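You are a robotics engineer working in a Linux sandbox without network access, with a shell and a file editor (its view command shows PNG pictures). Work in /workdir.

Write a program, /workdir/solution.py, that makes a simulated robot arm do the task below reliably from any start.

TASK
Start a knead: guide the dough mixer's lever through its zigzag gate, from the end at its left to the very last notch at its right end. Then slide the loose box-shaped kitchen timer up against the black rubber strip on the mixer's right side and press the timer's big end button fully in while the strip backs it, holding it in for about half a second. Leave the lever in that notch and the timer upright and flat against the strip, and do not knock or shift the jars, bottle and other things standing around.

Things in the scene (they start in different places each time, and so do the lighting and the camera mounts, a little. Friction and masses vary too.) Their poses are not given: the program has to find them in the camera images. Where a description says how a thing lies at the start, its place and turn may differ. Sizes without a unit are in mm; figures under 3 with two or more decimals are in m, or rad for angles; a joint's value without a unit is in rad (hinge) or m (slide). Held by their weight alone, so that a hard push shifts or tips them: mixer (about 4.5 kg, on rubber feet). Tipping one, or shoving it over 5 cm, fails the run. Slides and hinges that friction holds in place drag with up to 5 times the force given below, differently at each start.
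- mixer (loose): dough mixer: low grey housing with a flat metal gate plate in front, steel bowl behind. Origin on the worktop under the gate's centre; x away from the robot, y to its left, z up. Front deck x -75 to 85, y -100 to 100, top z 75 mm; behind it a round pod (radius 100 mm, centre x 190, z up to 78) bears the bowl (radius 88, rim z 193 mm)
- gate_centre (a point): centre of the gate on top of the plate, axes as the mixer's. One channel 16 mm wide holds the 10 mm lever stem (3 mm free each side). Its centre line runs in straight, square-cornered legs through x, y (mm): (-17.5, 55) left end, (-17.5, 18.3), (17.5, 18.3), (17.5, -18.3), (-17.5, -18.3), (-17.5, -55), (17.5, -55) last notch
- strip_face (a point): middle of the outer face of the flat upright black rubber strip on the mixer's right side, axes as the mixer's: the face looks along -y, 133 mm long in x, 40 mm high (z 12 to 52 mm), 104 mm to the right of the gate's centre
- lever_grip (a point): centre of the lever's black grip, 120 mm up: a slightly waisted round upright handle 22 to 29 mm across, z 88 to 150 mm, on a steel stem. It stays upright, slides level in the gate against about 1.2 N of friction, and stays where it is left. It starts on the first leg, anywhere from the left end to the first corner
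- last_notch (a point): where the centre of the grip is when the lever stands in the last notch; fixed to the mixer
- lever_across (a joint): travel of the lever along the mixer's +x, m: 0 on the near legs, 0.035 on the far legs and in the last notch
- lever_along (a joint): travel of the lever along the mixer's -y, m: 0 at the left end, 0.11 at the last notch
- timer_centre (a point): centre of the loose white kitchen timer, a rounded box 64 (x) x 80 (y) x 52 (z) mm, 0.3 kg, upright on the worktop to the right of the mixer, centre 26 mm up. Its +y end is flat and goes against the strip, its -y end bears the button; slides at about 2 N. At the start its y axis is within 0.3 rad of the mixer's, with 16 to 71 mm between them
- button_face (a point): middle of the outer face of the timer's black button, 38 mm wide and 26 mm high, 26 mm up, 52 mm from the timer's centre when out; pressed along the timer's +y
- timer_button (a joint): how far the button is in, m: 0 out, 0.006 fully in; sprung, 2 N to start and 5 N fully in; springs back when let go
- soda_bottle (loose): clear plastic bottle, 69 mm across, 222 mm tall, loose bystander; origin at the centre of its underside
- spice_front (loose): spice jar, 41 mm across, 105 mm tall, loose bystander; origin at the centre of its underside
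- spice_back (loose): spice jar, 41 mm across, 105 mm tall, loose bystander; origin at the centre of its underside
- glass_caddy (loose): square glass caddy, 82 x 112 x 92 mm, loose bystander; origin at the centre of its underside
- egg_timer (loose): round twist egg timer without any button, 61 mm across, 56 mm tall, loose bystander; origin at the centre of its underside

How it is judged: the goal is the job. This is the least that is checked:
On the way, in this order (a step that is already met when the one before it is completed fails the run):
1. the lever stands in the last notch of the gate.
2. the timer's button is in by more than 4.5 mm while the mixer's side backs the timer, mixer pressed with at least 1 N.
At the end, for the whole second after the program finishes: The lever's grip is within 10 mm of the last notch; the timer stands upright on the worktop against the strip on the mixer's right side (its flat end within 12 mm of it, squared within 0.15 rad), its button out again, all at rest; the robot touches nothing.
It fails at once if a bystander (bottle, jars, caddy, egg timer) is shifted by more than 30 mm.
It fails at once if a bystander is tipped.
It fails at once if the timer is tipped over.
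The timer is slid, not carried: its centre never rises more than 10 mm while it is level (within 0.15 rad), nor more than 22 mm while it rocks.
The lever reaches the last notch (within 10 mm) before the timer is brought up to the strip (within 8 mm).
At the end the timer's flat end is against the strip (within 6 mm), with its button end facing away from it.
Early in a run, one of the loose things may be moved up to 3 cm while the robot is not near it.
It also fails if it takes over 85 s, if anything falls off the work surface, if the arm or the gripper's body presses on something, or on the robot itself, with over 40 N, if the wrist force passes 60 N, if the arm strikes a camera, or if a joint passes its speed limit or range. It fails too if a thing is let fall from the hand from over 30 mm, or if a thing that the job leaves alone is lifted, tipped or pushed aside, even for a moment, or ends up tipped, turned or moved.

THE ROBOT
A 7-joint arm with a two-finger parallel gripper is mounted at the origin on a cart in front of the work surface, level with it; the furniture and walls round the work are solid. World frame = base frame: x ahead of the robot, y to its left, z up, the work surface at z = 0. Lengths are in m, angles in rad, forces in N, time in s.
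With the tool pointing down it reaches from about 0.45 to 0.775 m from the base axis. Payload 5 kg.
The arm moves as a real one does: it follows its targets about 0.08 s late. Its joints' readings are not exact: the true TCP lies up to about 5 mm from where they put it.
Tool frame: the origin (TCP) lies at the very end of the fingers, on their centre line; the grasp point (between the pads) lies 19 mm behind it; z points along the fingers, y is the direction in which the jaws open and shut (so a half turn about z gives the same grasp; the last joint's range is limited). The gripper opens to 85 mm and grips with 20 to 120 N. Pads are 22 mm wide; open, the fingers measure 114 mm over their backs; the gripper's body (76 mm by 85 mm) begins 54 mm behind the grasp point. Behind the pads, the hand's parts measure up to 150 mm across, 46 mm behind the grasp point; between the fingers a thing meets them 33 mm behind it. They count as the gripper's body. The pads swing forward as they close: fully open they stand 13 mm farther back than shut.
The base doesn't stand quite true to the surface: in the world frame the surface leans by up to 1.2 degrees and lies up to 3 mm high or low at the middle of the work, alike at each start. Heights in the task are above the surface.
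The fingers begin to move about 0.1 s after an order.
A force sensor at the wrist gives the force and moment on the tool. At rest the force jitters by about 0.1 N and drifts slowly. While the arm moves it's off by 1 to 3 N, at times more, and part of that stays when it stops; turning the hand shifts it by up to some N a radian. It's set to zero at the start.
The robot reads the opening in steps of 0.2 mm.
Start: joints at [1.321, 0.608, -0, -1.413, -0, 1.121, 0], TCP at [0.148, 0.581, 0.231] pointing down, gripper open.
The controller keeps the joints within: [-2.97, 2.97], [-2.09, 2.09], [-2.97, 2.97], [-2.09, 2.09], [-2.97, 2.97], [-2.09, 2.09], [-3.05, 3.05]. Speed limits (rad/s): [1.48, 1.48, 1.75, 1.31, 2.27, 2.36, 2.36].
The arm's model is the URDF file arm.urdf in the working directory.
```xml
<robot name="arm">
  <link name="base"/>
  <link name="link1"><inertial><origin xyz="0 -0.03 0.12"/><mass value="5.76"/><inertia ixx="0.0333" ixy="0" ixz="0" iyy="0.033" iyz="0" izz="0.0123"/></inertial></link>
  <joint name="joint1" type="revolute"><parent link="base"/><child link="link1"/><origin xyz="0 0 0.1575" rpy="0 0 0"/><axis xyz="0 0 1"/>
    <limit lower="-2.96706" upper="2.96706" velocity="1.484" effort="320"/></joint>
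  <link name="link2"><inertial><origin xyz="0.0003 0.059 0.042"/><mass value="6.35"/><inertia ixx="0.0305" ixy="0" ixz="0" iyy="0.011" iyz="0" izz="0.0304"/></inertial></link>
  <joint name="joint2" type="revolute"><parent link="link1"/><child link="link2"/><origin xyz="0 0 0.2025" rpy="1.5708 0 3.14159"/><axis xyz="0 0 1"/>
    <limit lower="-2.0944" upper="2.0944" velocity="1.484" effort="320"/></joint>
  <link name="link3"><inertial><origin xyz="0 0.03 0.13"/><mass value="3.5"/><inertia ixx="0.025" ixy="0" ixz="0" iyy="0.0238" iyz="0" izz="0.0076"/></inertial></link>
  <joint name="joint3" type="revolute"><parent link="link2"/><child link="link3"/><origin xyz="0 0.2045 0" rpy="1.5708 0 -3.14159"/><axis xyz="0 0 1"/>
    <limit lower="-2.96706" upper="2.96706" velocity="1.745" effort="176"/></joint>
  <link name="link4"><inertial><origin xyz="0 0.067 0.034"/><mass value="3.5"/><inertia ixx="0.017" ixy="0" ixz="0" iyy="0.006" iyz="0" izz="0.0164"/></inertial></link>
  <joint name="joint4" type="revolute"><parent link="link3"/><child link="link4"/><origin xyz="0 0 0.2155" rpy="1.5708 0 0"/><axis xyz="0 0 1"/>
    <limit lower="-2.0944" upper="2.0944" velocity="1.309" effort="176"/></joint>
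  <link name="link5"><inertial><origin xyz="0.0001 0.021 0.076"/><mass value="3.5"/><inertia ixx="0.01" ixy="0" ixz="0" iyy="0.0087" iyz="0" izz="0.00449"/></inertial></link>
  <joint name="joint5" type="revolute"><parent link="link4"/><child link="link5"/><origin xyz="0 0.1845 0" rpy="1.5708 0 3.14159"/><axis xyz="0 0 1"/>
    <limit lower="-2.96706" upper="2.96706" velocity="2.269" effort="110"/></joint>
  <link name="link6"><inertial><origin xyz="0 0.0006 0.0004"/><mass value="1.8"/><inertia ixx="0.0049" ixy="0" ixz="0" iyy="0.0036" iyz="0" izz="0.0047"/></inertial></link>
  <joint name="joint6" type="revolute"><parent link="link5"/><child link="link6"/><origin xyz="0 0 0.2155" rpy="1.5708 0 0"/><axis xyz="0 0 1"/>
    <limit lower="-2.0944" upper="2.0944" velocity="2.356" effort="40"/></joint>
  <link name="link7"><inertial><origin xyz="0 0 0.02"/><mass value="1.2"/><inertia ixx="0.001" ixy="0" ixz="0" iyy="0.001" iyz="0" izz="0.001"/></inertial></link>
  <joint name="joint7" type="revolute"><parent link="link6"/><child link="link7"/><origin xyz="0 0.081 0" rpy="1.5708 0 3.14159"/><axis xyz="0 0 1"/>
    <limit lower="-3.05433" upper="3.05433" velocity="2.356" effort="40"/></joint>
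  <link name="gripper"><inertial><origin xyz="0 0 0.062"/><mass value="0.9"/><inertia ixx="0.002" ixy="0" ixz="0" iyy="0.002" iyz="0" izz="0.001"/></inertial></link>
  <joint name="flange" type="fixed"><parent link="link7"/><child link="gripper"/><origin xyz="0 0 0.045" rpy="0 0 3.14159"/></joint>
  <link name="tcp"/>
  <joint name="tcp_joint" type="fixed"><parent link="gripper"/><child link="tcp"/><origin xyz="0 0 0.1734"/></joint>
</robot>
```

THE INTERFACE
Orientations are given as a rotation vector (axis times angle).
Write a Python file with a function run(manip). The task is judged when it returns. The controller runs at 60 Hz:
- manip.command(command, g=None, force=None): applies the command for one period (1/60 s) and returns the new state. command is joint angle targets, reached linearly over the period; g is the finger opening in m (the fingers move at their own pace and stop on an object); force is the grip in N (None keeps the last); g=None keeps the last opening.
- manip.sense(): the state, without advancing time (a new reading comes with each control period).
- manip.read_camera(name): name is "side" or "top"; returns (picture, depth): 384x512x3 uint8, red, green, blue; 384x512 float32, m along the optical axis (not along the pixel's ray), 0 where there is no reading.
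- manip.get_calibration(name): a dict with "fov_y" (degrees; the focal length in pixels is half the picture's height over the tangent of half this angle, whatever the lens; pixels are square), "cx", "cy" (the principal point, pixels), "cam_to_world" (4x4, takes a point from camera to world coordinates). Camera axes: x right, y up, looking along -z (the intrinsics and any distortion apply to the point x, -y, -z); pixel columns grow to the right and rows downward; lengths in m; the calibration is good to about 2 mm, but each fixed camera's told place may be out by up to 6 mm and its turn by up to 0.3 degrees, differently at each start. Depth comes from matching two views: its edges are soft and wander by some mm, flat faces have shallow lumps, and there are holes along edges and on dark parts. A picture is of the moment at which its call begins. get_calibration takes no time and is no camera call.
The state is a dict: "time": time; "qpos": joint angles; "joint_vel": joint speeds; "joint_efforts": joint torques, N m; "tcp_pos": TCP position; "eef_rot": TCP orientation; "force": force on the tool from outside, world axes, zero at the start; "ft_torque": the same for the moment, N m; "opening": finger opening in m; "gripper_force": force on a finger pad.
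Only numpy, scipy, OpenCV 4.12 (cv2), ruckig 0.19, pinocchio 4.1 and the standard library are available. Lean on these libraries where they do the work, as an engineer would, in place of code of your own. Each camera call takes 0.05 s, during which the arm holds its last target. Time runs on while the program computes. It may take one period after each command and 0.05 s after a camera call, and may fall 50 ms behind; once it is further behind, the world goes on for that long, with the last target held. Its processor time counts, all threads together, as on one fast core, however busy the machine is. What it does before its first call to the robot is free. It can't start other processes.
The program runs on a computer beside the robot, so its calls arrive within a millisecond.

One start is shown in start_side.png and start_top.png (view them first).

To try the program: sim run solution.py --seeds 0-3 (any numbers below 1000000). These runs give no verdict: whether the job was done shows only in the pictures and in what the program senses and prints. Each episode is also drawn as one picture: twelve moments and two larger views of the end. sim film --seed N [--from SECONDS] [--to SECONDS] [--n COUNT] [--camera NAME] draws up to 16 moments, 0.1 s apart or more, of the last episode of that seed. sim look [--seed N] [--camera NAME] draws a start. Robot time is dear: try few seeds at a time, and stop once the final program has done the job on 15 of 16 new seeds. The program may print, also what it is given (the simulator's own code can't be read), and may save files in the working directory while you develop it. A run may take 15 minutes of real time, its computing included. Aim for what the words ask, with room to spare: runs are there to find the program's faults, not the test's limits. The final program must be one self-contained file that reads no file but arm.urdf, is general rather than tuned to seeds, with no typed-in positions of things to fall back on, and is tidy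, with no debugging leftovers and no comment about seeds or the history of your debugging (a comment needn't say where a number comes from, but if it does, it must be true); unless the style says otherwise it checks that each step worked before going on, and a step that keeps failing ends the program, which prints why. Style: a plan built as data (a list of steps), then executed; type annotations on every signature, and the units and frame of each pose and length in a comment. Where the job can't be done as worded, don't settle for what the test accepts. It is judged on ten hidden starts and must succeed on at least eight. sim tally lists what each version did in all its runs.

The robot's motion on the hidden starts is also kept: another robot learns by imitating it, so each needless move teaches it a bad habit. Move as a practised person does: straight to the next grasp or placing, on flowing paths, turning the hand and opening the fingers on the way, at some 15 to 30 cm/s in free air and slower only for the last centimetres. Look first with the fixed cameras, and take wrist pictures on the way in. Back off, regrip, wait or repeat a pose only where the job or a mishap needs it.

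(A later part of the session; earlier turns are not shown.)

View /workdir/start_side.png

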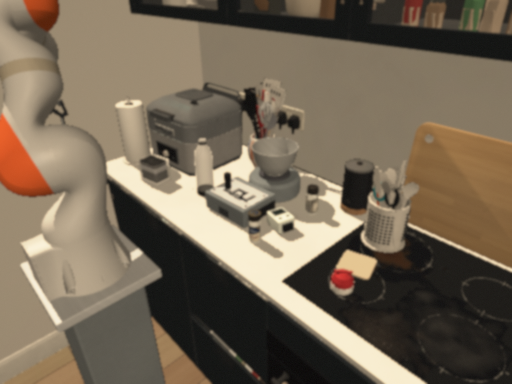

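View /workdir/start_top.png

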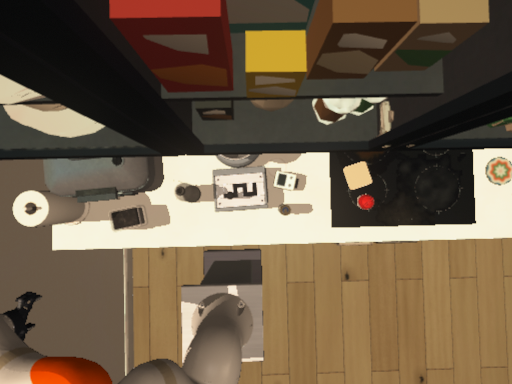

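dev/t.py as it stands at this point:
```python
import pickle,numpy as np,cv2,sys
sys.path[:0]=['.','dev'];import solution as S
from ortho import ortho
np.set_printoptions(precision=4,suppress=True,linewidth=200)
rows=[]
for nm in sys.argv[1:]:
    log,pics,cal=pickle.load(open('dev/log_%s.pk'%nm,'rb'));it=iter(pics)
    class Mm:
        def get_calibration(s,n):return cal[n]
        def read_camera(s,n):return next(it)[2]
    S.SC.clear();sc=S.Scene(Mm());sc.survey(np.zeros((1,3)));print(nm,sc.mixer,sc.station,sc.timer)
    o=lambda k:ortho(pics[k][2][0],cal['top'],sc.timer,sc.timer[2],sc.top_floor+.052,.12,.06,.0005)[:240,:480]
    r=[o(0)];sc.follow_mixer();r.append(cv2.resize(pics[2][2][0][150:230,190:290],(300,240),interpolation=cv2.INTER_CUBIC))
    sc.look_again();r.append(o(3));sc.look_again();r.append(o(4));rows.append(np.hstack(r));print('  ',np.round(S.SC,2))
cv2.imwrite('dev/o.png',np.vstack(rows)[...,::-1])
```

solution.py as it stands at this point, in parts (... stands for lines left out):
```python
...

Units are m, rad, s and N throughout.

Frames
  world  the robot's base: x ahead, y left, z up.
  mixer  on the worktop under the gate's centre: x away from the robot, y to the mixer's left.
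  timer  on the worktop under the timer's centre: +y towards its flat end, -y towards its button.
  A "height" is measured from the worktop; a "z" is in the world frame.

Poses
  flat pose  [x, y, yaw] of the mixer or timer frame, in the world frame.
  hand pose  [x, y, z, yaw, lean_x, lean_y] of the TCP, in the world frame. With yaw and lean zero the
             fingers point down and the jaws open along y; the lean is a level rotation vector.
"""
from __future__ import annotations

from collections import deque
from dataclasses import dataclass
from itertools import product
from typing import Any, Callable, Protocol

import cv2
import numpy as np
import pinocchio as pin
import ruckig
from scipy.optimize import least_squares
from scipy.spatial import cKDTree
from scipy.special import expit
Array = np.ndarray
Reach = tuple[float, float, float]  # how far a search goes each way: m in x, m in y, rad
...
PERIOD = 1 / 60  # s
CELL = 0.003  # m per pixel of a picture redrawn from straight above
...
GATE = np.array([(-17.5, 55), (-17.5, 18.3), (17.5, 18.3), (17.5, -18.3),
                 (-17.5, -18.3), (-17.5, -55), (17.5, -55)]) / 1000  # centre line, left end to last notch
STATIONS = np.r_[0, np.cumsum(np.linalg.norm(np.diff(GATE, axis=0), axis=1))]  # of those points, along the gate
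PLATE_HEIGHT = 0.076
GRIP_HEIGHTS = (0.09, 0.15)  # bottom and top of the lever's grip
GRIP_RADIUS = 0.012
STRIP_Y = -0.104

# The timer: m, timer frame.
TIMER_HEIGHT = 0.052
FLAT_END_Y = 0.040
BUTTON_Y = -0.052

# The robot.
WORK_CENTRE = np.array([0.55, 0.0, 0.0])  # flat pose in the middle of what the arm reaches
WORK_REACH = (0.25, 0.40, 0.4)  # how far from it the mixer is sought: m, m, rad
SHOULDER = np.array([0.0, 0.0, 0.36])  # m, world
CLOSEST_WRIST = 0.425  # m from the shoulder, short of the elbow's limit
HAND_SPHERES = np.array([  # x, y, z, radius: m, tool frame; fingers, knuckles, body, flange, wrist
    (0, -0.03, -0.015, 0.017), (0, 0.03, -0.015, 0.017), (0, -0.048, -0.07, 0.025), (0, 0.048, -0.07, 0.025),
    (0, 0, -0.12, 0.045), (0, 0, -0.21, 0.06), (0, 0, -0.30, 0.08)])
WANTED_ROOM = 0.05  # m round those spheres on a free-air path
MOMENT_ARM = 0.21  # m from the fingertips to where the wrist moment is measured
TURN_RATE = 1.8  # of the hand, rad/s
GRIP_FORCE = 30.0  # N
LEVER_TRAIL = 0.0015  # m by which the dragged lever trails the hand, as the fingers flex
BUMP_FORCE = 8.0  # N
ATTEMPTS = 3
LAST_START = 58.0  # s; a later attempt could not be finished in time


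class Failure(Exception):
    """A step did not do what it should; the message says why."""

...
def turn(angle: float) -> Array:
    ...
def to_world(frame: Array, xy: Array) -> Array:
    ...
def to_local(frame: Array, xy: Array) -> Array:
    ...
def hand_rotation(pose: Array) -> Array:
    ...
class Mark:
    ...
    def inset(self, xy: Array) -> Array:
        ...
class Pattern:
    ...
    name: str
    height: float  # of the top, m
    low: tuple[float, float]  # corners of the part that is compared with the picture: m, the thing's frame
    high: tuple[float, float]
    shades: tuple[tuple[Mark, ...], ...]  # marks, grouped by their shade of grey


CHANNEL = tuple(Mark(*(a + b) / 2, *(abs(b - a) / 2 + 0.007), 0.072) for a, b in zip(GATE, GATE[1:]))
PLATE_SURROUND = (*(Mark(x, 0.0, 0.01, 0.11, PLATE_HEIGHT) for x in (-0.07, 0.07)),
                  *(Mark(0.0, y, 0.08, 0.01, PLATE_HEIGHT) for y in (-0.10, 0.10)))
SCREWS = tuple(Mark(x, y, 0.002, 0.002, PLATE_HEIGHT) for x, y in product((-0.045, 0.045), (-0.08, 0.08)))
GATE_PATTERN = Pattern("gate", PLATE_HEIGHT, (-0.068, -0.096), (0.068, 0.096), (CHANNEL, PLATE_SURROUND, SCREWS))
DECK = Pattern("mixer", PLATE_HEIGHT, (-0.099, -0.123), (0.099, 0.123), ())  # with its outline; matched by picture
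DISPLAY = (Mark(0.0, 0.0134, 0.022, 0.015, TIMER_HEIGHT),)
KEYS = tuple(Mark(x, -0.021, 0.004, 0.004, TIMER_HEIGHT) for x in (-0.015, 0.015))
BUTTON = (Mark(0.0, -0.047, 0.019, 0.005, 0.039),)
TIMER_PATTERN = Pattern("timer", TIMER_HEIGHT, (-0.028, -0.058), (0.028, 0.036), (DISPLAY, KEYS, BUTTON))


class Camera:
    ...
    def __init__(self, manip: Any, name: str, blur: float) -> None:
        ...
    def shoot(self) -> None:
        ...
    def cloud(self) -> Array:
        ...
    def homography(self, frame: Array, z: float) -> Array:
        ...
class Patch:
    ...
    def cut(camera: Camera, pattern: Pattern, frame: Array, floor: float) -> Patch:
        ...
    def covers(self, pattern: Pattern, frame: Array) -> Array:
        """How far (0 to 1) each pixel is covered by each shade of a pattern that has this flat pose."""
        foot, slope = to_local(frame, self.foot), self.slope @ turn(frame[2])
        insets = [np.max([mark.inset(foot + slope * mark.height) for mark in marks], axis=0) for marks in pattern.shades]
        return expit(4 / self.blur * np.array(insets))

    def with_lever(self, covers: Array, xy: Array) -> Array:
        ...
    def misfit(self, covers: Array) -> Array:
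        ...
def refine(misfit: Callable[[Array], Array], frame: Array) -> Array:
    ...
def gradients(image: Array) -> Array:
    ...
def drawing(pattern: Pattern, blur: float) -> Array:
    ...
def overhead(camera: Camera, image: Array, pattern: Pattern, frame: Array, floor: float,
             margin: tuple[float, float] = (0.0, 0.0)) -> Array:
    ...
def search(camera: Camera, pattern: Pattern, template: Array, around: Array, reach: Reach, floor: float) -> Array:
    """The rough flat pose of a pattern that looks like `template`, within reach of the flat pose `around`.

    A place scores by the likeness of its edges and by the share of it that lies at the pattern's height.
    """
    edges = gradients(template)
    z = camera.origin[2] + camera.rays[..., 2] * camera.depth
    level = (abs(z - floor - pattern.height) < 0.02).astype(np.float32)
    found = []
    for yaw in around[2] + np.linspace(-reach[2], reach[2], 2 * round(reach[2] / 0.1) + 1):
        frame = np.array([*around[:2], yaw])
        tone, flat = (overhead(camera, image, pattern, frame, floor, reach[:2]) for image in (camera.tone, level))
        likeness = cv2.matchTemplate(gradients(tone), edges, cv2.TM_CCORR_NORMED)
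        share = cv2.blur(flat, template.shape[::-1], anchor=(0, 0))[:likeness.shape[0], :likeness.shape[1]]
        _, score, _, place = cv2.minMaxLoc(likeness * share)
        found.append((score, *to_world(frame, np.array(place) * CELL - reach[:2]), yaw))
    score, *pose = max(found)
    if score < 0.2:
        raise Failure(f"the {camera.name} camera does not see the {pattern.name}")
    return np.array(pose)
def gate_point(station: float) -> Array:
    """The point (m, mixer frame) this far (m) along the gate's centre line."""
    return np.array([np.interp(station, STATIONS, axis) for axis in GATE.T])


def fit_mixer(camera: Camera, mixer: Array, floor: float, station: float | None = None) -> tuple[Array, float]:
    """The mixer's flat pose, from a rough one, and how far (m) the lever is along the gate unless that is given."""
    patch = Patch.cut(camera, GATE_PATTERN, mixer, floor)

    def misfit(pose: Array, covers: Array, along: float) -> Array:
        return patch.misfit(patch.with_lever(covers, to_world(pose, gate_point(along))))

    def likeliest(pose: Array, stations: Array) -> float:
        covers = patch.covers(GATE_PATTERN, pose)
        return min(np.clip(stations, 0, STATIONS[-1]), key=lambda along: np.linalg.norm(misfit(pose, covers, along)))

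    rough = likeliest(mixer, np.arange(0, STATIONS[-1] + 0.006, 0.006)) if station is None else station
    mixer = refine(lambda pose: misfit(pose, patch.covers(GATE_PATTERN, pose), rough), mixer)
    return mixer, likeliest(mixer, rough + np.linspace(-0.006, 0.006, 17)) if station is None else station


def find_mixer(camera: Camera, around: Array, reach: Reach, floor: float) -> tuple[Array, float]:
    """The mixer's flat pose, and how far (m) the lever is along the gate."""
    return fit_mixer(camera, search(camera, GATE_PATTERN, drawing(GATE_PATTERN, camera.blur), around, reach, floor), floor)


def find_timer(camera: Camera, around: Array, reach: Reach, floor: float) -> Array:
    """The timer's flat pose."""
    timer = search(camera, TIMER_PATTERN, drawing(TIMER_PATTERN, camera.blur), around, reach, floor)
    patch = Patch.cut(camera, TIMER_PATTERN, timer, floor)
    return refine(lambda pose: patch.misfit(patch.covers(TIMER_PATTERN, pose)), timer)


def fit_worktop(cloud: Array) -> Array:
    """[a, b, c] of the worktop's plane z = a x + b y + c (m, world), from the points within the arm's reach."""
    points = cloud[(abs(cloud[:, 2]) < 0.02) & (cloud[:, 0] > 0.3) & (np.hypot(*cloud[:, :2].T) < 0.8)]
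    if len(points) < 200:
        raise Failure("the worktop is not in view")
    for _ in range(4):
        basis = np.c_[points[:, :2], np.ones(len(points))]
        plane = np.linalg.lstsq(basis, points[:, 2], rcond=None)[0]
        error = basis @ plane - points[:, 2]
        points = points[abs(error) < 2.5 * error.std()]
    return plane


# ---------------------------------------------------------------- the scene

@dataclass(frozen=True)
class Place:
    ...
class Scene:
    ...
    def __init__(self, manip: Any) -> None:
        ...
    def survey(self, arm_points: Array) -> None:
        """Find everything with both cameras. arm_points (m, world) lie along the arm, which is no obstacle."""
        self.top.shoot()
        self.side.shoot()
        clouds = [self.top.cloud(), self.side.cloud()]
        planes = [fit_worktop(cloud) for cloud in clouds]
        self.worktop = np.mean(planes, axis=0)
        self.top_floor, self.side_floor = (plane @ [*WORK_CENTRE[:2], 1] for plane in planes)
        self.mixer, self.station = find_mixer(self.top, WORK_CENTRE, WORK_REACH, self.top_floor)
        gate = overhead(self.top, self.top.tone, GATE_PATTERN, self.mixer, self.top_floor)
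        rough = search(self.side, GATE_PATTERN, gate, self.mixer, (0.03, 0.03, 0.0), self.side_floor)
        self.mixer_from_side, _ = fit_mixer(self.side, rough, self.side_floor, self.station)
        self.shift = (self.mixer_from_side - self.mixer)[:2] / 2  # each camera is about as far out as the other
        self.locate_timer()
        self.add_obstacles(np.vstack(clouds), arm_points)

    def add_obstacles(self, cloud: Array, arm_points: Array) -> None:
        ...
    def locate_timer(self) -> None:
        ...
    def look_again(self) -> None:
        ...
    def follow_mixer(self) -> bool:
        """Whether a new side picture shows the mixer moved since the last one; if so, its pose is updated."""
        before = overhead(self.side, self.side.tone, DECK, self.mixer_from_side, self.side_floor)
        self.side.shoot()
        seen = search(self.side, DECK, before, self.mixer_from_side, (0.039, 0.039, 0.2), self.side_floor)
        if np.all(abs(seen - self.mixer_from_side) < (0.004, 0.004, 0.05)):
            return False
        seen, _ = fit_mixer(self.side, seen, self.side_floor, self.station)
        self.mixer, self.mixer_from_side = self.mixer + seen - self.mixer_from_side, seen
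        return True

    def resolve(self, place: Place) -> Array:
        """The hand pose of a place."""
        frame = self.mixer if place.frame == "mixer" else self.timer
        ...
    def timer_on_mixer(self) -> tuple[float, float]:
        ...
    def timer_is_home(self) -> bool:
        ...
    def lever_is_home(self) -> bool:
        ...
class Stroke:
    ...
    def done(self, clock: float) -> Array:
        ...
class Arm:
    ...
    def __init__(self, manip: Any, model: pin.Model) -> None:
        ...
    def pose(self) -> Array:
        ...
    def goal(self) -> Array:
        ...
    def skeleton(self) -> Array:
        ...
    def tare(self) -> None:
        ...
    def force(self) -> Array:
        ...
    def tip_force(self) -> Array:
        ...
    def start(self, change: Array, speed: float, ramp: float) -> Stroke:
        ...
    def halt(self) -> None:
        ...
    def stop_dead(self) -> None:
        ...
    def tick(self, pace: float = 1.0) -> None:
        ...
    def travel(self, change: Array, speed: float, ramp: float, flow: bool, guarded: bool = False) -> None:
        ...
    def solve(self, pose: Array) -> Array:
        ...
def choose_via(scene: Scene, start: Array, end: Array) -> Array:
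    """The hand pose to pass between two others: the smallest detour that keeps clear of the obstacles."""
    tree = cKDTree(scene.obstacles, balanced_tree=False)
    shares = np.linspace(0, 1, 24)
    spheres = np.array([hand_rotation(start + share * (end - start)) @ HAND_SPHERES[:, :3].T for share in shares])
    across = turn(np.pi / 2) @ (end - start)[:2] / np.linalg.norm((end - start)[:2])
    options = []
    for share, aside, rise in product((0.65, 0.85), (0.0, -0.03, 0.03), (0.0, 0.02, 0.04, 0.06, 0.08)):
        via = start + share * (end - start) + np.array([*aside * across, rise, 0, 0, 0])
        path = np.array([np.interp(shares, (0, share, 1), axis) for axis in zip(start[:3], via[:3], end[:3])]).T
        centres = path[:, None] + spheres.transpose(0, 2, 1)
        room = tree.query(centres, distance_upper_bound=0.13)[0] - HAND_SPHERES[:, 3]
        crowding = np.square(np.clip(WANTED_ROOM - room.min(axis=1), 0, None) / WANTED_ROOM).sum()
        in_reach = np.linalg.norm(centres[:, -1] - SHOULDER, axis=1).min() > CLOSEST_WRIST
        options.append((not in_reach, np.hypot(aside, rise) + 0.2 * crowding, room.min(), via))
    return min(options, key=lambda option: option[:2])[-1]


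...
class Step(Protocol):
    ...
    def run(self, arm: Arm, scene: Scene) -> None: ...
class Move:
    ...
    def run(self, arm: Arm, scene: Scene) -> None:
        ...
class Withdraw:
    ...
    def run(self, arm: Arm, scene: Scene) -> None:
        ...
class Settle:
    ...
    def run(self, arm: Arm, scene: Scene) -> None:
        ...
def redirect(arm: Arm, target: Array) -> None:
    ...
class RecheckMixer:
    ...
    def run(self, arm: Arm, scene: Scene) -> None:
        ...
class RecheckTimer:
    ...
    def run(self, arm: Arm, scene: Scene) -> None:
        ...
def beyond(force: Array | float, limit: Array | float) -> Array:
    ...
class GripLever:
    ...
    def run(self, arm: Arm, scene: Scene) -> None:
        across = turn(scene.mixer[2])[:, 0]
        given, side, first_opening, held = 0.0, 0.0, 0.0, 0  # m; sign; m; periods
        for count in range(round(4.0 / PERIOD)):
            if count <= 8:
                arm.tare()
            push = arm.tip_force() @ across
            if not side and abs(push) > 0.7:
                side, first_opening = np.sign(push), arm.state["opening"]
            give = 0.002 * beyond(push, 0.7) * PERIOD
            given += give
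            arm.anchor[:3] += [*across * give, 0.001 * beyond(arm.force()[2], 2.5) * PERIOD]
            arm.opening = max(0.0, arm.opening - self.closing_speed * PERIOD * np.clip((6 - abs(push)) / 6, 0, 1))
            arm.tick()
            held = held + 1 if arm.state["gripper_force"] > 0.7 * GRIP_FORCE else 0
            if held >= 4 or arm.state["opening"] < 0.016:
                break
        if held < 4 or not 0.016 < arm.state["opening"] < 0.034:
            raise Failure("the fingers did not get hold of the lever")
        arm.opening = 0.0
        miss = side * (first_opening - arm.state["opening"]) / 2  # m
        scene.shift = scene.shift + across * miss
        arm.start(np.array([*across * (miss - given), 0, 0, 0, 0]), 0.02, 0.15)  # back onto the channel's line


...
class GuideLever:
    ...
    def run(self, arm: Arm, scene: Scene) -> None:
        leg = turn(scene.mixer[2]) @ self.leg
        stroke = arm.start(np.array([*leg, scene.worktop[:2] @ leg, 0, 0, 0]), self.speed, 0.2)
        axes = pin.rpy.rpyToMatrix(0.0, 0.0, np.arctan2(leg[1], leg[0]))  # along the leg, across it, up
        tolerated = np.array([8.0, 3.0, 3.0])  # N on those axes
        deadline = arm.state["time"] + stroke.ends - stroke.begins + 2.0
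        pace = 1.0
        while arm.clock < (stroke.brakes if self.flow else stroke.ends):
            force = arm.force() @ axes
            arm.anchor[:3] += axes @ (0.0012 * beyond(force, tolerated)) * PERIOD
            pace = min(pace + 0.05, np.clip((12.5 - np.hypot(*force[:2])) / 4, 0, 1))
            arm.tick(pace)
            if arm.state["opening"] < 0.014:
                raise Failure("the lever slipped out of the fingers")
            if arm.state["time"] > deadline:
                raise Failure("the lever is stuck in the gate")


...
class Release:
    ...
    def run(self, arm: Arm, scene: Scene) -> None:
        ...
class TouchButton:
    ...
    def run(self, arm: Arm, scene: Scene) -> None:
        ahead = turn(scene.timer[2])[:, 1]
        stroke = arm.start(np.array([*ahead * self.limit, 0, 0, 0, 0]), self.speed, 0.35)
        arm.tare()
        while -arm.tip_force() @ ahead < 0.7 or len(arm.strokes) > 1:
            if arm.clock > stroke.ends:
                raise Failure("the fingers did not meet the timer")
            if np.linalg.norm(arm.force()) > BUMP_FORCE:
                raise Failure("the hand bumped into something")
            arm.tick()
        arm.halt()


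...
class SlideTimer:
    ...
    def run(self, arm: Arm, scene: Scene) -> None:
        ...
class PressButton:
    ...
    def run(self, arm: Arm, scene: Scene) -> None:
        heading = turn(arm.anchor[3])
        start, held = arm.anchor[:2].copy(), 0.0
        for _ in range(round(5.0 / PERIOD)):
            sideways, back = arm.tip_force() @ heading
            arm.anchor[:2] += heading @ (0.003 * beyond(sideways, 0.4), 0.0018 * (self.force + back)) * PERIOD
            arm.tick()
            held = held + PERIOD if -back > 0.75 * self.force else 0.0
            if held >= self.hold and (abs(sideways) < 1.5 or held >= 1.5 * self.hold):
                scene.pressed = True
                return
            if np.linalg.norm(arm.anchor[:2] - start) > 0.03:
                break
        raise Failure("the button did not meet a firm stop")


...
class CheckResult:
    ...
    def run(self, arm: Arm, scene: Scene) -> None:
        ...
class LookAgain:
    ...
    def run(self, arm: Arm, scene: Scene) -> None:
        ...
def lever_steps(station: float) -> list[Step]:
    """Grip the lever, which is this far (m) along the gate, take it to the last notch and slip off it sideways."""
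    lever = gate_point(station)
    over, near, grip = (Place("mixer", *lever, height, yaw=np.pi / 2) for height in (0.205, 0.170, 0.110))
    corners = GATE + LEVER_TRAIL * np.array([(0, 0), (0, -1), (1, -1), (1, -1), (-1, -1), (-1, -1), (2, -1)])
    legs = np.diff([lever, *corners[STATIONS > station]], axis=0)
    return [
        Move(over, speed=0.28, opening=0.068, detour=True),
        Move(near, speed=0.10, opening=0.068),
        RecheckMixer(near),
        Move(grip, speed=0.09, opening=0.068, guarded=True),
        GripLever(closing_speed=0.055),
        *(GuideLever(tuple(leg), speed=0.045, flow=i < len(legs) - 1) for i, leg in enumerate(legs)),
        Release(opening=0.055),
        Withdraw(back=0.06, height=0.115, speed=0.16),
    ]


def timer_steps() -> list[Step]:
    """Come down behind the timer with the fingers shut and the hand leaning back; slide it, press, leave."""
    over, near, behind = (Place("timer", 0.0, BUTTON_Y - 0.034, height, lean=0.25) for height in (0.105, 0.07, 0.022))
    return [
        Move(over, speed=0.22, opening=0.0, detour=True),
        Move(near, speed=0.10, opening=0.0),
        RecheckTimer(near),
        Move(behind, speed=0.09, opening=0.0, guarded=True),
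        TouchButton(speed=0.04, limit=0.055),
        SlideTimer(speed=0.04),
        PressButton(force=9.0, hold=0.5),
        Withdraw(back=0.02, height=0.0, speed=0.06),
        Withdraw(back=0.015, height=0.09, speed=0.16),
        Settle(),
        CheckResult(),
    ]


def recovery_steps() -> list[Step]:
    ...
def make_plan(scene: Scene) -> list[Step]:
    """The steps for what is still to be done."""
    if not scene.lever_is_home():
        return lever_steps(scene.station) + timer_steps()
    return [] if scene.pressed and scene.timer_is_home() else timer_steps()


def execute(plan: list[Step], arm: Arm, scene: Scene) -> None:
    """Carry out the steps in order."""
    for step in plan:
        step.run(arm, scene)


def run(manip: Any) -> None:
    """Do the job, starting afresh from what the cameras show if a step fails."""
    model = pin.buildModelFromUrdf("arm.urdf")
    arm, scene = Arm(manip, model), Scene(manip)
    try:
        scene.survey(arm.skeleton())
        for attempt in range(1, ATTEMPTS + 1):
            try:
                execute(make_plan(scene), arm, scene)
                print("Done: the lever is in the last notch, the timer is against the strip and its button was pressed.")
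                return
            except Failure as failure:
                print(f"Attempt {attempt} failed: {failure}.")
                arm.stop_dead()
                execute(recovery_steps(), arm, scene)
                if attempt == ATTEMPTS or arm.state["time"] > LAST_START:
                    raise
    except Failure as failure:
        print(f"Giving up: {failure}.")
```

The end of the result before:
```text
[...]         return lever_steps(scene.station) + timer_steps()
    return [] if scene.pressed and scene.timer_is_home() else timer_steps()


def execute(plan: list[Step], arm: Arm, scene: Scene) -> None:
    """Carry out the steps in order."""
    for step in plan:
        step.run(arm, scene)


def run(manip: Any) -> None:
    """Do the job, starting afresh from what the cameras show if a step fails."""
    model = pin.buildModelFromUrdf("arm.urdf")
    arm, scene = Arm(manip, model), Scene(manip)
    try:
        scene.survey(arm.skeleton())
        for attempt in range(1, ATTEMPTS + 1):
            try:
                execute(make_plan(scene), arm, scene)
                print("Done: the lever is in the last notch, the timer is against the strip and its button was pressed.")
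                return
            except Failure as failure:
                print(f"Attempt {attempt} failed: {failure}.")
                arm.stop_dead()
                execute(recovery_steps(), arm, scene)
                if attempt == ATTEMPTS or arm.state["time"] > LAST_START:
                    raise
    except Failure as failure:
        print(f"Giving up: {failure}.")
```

```bash
cd /workdir; cat > dev/t2.py <<'E'
import pickle,numpy as np,cv2,sys
sys.path[:0]=['.','dev'];import solution as S
from scipy.spatial.transform import Rotation as Ro
np.set_printoptions(precision=2,suppress=True,linewidth=200)
rows=[]
for nm,tg,tt,tc,tp in(('27911',3.53,11.57,12.43,13.68),('15611',3.9,12.02,12.67,13.6),('66194',4.22,12.59,13.26,14.04),('46850',4.04,12.66,13.475,15.32),('88715',3.69,12.09,12.925,14.04),('85917',4.3,13.25,13.68,14.72)):
    log,pics,cal=pickle.load(open('dev/log_%s.pk'%nm,'rb'))
    t=np.array([l[2]['time'] for l in log]);M=np.array([l[2]['ft_torque'] for l in log]);Z=Ro.from_rotvec([l[2]['eef_rot'] for l in log]).as_matrix()[:,:,2]
    P=np.array([l[2]['tcp_pos'] for l in log])
    def tip(t0): i=np.searchsorted(t,t0);return np.cross(M-M[i-5:i+1].mean(0),Z)[:,:2]/.21
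    a=tip(tg+.13)[(t>tg+.13)&(t<tg+.5),0];b=tip(tt)[(t>tt+.34)&(t<tc-.04),1]
    f=np.linalg.norm(tip(tt),axis=1);m=t>tp-.1
    i0=np.argmax(m&(f>2.4));pts=[(P[np.argmax(m&(f>x)),1]-P[i0,1])*1e3 for x in(3,4,4.7,5.5,7,8.5)]
    print(nm,'grip noise %.2f touch noise %.2f'%(abs(a).max(),abs(b).max()),'travel at 3,4,4.7,5.5,7,8.5N',np.array(pts),'time>5.5N %.2f'%((m&(f>5.5)).sum()/60))
    rows.append(np.vstack([pics[0][2][0][135:235,100:400],pics[-1][2][0][135:235,100:400],cv2.absdiff(pics[0][2][0],pics[-1][2][0])[135:235,100:400]]))
cv2.imwrite('dev/o.png',cv2.resize(np.vstack([np.hstack(rows[:3]),np.hstack(rows[3:])])[...,::-1],None,fx=1.9,fy=1.9))
E
python dev/t2.py
python - <<'E'
s=open('solution.py').read()
def rep(a,b):
    global s
    assert a in s,a
    s=s.replace(a,b)
rep("    return np.array(pose)\ndef gate_point","    return np.array(pose)\n\n\ndef gate_point")
rep("from collections import deque\n","from collections import deque\nfrom contextlib import suppress\n")
rep("from typing import","from operator import itemgetter\nfrom typing import")
rep("0.2 * crowding, room.min(), via))","0.2 * crowding, via))")
rep("key=lambda option: option[:2])","key=itemgetter(0, 1))")
a=s.index("    def misfit(pose: Array, covers");b=s.index("def fit_worktop")
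s=s[:a]+'''    def likeliest(pose: Array, stations: Array) -> float:
        covers, stations = patch.covers(GATE_PATTERN, pose), np.clip(stations, 0, STATIONS[-1])
        misfits = [patch.misfit(patch.with_lever(covers, to_world(pose, gate_point(along)))) for along in stations]
        return stations[np.argmin(np.linalg.norm(misfits, axis=1))]

    rough = likeliest(mixer, np.arange(0, STATIONS[-1] + 0.006, 0.006)) if station is None else station

    def misfit(pose: Array) -> Array:
        return patch.misfit(patch.with_lever(patch.covers(GATE_PATTERN, pose), to_world(pose, gate_point(rough))))

    mixer = refine(misfit, mixer)
    return mixer, likeliest(mixer, rough + np.linspace(-0.006, 0.006, 17)) if station is None else station


def find_mixer(camera: Camera, around: Array, reach: Reach, floor: float) -> tuple[Array, float]:
    """The mixer's flat pose, and how far (m) the lever is along the gate."""
    mixer = search(camera, GATE_PATTERN, drawing(GATE_PATTERN, camera.blur), around, reach, floor)
    return fit_mixer(camera, mixer, floor)


def find_timer(camera: Camera, around: Array, reach: Reach, floor: float) -> Array:
    """The timer's flat pose."""
    timer = search(camera, TIMER_PATTERN, drawing(TIMER_PATTERN, camera.blur), around, reach, floor)
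    patch = Patch.cut(camera, TIMER_PATTERN, timer, floor)

    def misfit(pose: Array) -> Array:
        return patch.misfit(patch.covers(TIMER_PATTERN, pose))

    return refine(misfit, timer)


'''+s[b:]
rep('''        gate = overhead(self.top, self.top.tone, GATE_PATTERN, self.mixer, self.top_floor)
        rough = search(self.side, GATE_PATTERN, gate, self.mixer, (0.03, 0.03, 0.0), self.side_floor)
        self.mixer_from_side, _ = fit_mixer(self.side, rough, self.side_floor, self.station)
''','''        self.mixer_from_side = self.mixer
        with suppress(Failure):  # the top camera alone will do if the gate cannot be made out from the side
            gate = overhead(self.top, self.top.tone, GATE_PATTERN, self.mixer, self.top_floor)
            rough = search(self.side, GATE_PATTERN, gate, self.mixer, (0.03, 0.03, 0.0), self.side_floor)
            self.mixer_from_side, _ = fit_mixer(self.side, rough, self.side_floor, self.station)
''')
rep('''  A "height" is measured from the worktop; a "z" is in the world frame.
''','''  A "height" is measured from the worktop; a "z" is in the world frame; "floor" is the worktop's z.
  A "station" is a distance along the gate's centre line from its left end.
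''')
rep("CHANNEL = tuple(","# How the mixer looks: m, mixer frame. The channel looks dark from just under the plate.\nCHANNEL = tuple(")
rep("DISPLAY = (","\n# How the timer looks: m, timer frame.\nDISPLAY = (")
rep("        insets = [np.max([mark.inset(foot + slope * mark.height) for mark in marks], axis=0) for marks in pattern.shades]","        insets = [np.max([mark.inset(foot + slope * mark.height) for mark in marks], axis=0)\n                  for marks in pattern.shades]")
rep("BUMP_FORCE = 8.0  # N\n","TOUCH_FORCE = 0.6  # N\nBUMP_FORCE = 8.0  # N\n")
rep("# The robot.\n","# The robot.\n")
rep("abs(push) > 0.7","abs(push) > TOUCH_FORCE");rep("beyond(push, 0.7)","beyond(push, TOUCH_FORCE)");rep("@ ahead < 0.7 or len(arm.strokes) > 1:","@ ahead < TOUCH_FORCE or len(arm.strokes) > 1:  # the descent ends first")
rep("            give = 0.002 * beyond(push, TOUCH_FORCE) * PERIOD\n","            give = 0.002 * beyond(push, TOUCH_FORCE) * PERIOD  # gains here are m/s per N\n")
rep("(0.0012 * beyond(force, tolerated)) * PERIOD\n","(0.0012 * beyond(force, tolerated)) * PERIOD  # gain in m/s per N\n")
rep("            arm.anchor[:2] += heading @ (0.003 * beyond(sideways, 0.4), 0.0018 * (self.force + back)) * PERIOD\n","            velocity = 0.003 * beyond(sideways, 0.4), 0.0018 * (self.force + back)  # gains in m/s per N\n            arm.anchor[:2] += heading @ velocity * PERIOD\n")
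rep("    corners = GATE + LEVER_TRAIL","    # The hand leads the lever at each corner, and a little more at the last to seat it: m, mixer frame.\n    corners = GATE + LEVER_TRAIL")
rep("    over, near, grip = (","    # Heights of the fingertips, m: clear of the lever, just above it, and down round its grip.\n    over, near, grip = (")
rep("    over, near, behind = (","    # Short of the button (m, timer frame), at heights clear of the timer, just above it, and on the button.\n    over, near, behind = (")
rep('''def execute(''','''def report(scene: Scene) -> str:
    """The result as the top camera last saw it."""
    gap, skew = scene.timer_on_mixer()
    return (f"the lever is {(STATIONS[-1] - scene.station) * 1000:.1f} mm from the last notch; the timer is "
            f"{gap * 1000:.1f} mm from the strip and {skew:.3f} rad askew; its button was held in")


def execute(''')
rep('''print("Done: the lever is in the last notch, the timer is against the strip and its button was pressed.")''','''print(f"Done: {report(scene)}.")''')
open('solution.py','w').write(s)
E
sed -n '/^def fit_worktop/,/^def choose_via/p' solution.py; awk 'length>120{print FILENAME": "FNR}' solution.py; grep -n 'lambda\|DEV\|SC\b' solution.py
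```

View /workdir/dev/o.png

```text
27911 grip noise 0.06 touch noise 0.13 travel at 3,4,4.7,5.5,7,8.5N [1.57 3.55 5.11 5.89 5.99 6.06] time>5.5N 0.73
15611 grip noise 0.06 touch noise 0.06 travel at 3,4,4.7,5.5,7,8.5N [1.   2.85 4.27 5.56 5.67 5.82] time>5.5N 0.73
66194 grip noise 0.09 touch noise 0.09 travel at 3,4,4.7,5.5,7,8.5N [1.37 3.34 4.72 5.5  5.6  5.65] time>5.5N 0.72
46850 grip noise 0.09 touch noise 0.12 travel at 3,4,4.7,5.5,7,8.5N [1.69 3.77 5.2  6.34 6.44 6.53] time>5.5N 0.75
88715 grip noise 0.06 touch noise 0.11 travel at 3,4,4.7,5.5,7,8.5N [1.61 3.81 5.38 5.87 5.99 6.14] time>5.5N 0.75
85917 grip noise 0.12 touch noise 0.06 travel at 3,4,4.7,5.5,7,8.5N [0.99 3.3  4.53 4.53 4.66 4.81] time>5.5N 0.73
def fit_worktop(cloud: Array) -> Array:
    """[a, b, c] of the worktop's plane z = a x + b y + c (m, world), from the points within the arm's reach."""
    points = cloud[(abs(cloud[:, 2]) < 0.02) & (cloud[:, 0] > 0.3) & (np.hypot(*cloud[:, :2].T) < 0.8)]
    if len(points) < 200:
        raise Failure("the worktop is not in view")
    for _ in range(4):
        basis = np.c_[points[:, :2], np.ones(len(points))]
        plane = np.linalg.lstsq(basis, points[:, 2], rcond=None)[0]
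        error = basis @ plane - points[:, 2]
        points = points[abs(error) < 2.5 * error.std()]
    return plane


# ---------------------------------------------------------------- the scene

@dataclass(frozen=True)
class Place:
    """A hand pose tied to a thing: it is turned into world coordinates only when it is needed."""
    frame: str  # "mixer" or "timer"
    x: float  # of the TCP: m, that frame
    y: float
    height: float  # m
    yaw: float = 0.0  # rad from that frame's axes: 0 has the jaws along its y
    lean: float = 0.0  # rad about that frame's x: the fingers point towards its +y


class Scene:
    """What is known about the things. Flat poses are as the top camera has them."""

    def __init__(self, manip: Any) -> None:
        self.top, self.side = Camera(manip, "top", 0.0045), Camera(manip, "side", 0.012)
        self.mixer = self.timer = self.mixer_from_side = np.zeros(3)  # flat poses
        self.station = 0.0  # of the lever, m along the gate
        self.pressed = False  # whether the button has been held in
        self.shift = np.zeros(2)  # from the top camera's xy to the arm's: m, world
        self.worktop = np.zeros(3)  # [a, b, c] of z = a x + b y + c: m, world
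        self.top_floor = self.side_floor = 0.0  # the worktop's z at the work as each camera has it: m, world
        self.obstacles = np.zeros((0, 3))  # points: m, world

    def survey(self, arm_points: Array) -> None:
        """Find everything with both cameras. arm_points (m, world) lie along the arm, which is no obstacle."""
        self.top.shoot()
        self.side.shoot()
        clouds = [self.top.cloud(), self.side.cloud()]
        planes = [fit_worktop(cloud) for cloud in clouds]
        self.worktop = np.mean(planes, axis=0)
        self.top_floor, self.side_floor = (plane @ [*WORK_CENTRE[:2], 1] for plane in planes)
        self.mixer, self.station = find_mixer(self.top, WORK_CENTRE, WORK_REACH, self.top_floor)
        self.mixer_from_side = self.mixer
        with suppress(Failure):  # the top camera alone will do if the gate cannot be made out from the side
            gate = overhead(self.top, self.top.tone, GATE_PATTERN, self.mixer, self.top_floor)
            rough = search(self.side, GATE_PATTERN, gate, self.mixer, (0.03, 0.03, 0.0), self.side_floor)
            self.mixer_from_side, _ = fit_mixer(self.side, rough, self.side_floor, self.station)
        self.shift = (self.mixer_from_side - self.mixer)[:2] / 2  # each camera is about as far out as the other
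        self.locate_timer()
        self.add_obstacles(np.vstack(clouds), arm_points)

    def add_obstacles(self, cloud: Array, arm_points: Array) -> None:
        """Note the points (m, world) that are high enough to be in the hand's way and are not on the arm."""
        points = cloud[(cloud[:, 2] > 0.09) & (cloud[:, 2] < 0.7) & (np.hypot(*cloud[:, :2].T) < 0.9)]
        off_arm = np.isinf(cKDTree(arm_points).query(points, distance_upper_bound=0.16)[0])
        self.obstacles = np.vstack([self.obstacles, points[off_arm]])

    def locate_timer(self) -> None:
        """Find the timer to the mixer's right in the latest top picture."""
        beside = np.array([*to_world(self.mixer, (0.0, STRIP_Y - 0.09)), self.mixer[2]])
        self.timer = find_timer(self.top, beside, (0.08, 0.07, 0.5), self.top_floor)

    def look_again(self) -> None:
        """Bring the mixer, lever and timer up to date from a new top picture."""
        self.top.shoot()
        mixer, self.station = find_mixer(self.top, self.mixer, (0.04, 0.04, 0.1), self.top_floor)
        self.mixer, self.mixer_from_side = mixer, self.mixer_from_side + mixer - self.mixer
        self.locate_timer()

    def follow_mixer(self) -> bool:
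        """Whether a new side picture shows the mixer moved since the last one; if so, its pose is updated."""
        before = overhead(self.side, self.side.tone, DECK, self.mixer_from_side, self.side_floor)
        self.side.shoot()
        seen = search(self.side, DECK, before, self.mixer_from_side, (0.039, 0.039, 0.2), self.side_floor)
        if np.all(abs(seen - self.mixer_from_side) < (0.004, 0.004, 0.05)):
            return False
        seen, _ = fit_mixer(self.side, seen, self.side_floor, self.station)
        self.mixer, self.mixer_from_side = self.mixer + seen - self.mixer_from_side, seen
        return True

    def resolve(self, place: Place) -> Array:
        """The hand pose of a place."""
        frame = self.mixer if place.frame == "mixer" else self.timer
        xy = to_world(frame, (place.x, place.y)) + self.shift
        return np.array([*xy, self.worktop @ [*xy, 1] + place.height, frame[2] + place.yaw,
                         *turn(frame[2]) @ (place.lean, 0.0)])

    def timer_on_mixer(self) -> tuple[float, float]:
        """The gap (m) from the middle of the timer's flat end to the strip, and the timer's skew to it (rad)."""
        flat_end = to_local(self.mixer, to_world(self.timer, (0.0, FLAT_END_Y)))
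        return STRIP_Y - flat_end[1], self.timer[2] - self.mixer[2]

    def timer_is_home(self) -> bool:
        """Whether the timer was last seen flat against the strip."""
        gap, skew = self.timer_on_mixer()
        return gap < 0.004 and abs(skew) < 0.09

    def lever_is_home(self) -> bool:
        """Whether the lever was last seen in the last notch."""
        return STATIONS[-1] - self.station < 0.006


# ---------------------------------------------------------------- the arm

@dataclass(frozen=True)
class Stroke:
    """A straight change of hand pose. Strokes that overlap in time add up to a flowing path."""
    change: Array
    profile: ruckig.Trajectory  # from 0 to 1
    begins: float  # s, on the arm's clock
    brakes: float
    ends: float

    def done(self, clock: float) -> Array:
        """The part of the change that is made by this time (s)."""
        return self.change * self.profile.at_time(min(clock, self.ends) - self.begins)[0][0]


class Arm:
    """Moves the hand along strokes, one control period at a time."""

    def __init__(self, manip: Any, model: pin.Model) -> None:
        self.manip, self.model, self.data = manip, model, model.createData()
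        self.tcp = model.getFrameId("tcp")
        self.state = manip.sense()
        self.q = np.array(self.state["qpos"])
        pin.framesForwardKinematics(model, self.data, self.q)
        tool = self.data.oMf[self.tcp]
        self.anchor = np.array([*tool.translation, np.arctan2(tool.rotation[1, 0], tool.rotation[0, 0]), 0.0, 0.0])
        self.strokes: list[Stroke] = []  # the commanded hand pose is the anchor plus these
        self.clock = 0.0  # s; runs slow while the hand meets resistance
        self.throttle = 1.0  # slows the clock when a joint nears its speed limit
        self.opening = self.state["opening"]  # commanded, m
        self.wrenches = deque([np.zeros(6)] * 6, maxlen=6)  # the latest wrist readings: N and N m, world
        self.zero = np.zeros(6)  # the reading with nothing touched

    def pose(self) -> Array:
        """The hand pose that is commanded now."""
        return self.anchor + sum(stroke.done(self.clock) for stroke in self.strokes)

    def goal(self) -> Array:
        """The hand pose at which the strokes end."""
        return self.anchor + sum(stroke.change for stroke in self.strokes)

    def skeleton(self) -> Array:
        """Points along the arm, from its base to the TCP (m, world)."""
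        joints = np.array([self.data.oMi[i].translation for i in (0, 2, 4, 6)] + [self.data.oMf[self.tcp].translation])
        return np.vstack([np.linspace(a, b, 10) for a, b in zip(joints, joints[1:])])

    def tare(self) -> None:
        """Take the latest wrist readings as zero."""
        self.zero = np.mean(self.wrenches, axis=0)

    def force(self) -> Array:
        """The force on the hand since the last tare (N, world)."""
        return ((self.wrenches[-1] + self.wrenches[-2]) / 2 - self.zero)[:3]

    def tip_force(self) -> Array:
        """The sideways force on the fingertips since the last tare (N, world xy), from the less noisy moment."""
        fingers = self.data.oMf[self.tcp].rotation[:, 2]
        return np.cross((self.wrenches[-1] - self.zero)[3:], fingers)[:2] / MOMENT_ARM

    def start(self, change: Array, speed: float, ramp: float) -> Stroke:
        """Begin a stroke at this speed (m/s), which takes `ramp` (s) to reach and to lose."""
        span = max(np.linalg.norm(change[:3]) / speed, np.linalg.norm(change[3:]) / TURN_RATE, ramp)
        request, profile = ruckig.InputParameter(1), ruckig.Trajectory(1)
        request.current_position, request.target_position = [0.0], [1.0]
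        acceleration = 1 / span / (0.6 * ramp)
        request.max_velocity, request.max_acceleration = [1 / span], [acceleration]
        request.max_jerk = [acceleration / (0.4 * ramp)]
        ruckig.Ruckig(1).calculate(request, profile)
        self.strokes.append(Stroke(change, profile, self.clock, self.clock + span, self.clock + profile.duration))
        return self.strokes[-1]

    def halt(self) -> None:
        """Give up what is left of the strokes."""
        self.anchor, self.strokes = self.pose(), []

    def stop_dead(self) -> None:
        """Halt where the hand really is, short of the target that it lags behind."""
        self.halt()
        self.anchor[:3] = self.state["tcp_pos"]
        self.q = self.solve(self.anchor)

    def tick(self, pace: float = 1.0) -> None:
        """Command one period, with the strokes running at this share of their speed."""
        self.clock += pace * self.throttle * PERIOD
        self.anchor = self.anchor + sum(stroke.change for stroke in self.strokes if stroke.ends <= self.clock)
        self.strokes = [stroke for stroke in self.strokes if stroke.ends > self.clock]
        q = self.solve(self.pose())
        haste = np.max(abs(q - self.q) / self.model.velocityLimit) / PERIOD  # share of a joint's speed limit
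        if haste > 0.9:
            raise Failure("a joint would have to turn too fast")
        self.q, self.throttle = q, min(1.0, self.throttle * 0.65 / max(haste, 0.62))
        self.state = self.manip.command(self.q, self.opening, GRIP_FORCE)
        self.wrenches.append(np.r_[self.state["force"], self.state["ft_torque"]])

    def travel(self, change: Array, speed: float, ramp: float, flow: bool, guarded: bool = False) -> None:
        """Make a stroke in free air, returning as it starts to brake if it is to flow into the next."""
        stroke = self.start(change, speed, ramp)
        while self.clock < (stroke.brakes if flow else stroke.ends):
            self.tick()
            if guarded and np.linalg.norm(self.force()) > BUMP_FORCE:
                raise Failure("the hand bumped into something")

    def solve(self, pose: Array) -> Array:
        """Joint angles (rad) for a hand pose close to the last one; the third joint is left alone."""
        q, rotation, moving = self.q.copy(), hand_rotation(pose), [0, 1, 3, 4, 5, 6]
        for _ in range(3):
            pin.framesForwardKinematics(self.model, self.data, q)
            tool = self.data.oMf[self.tcp]
            error = np.r_[pose[:3] - tool.translation, pin.log3(rotation @ tool.rotation.T)]
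            jacobian = pin.computeFrameJacobian(self.model, self.data, q, self.tcp, pin.LOCAL_WORLD_ALIGNED)
            q[moving] += np.linalg.solve(jacobian[:, moving], error)
        if np.any(abs(q) > self.model.upperPositionLimit - 0.008):
            raise Failure("the hand is sent beyond the arm's reach")
        return q


def choose_via(scene: Scene, start: Array, end: Array) -> Array:
```

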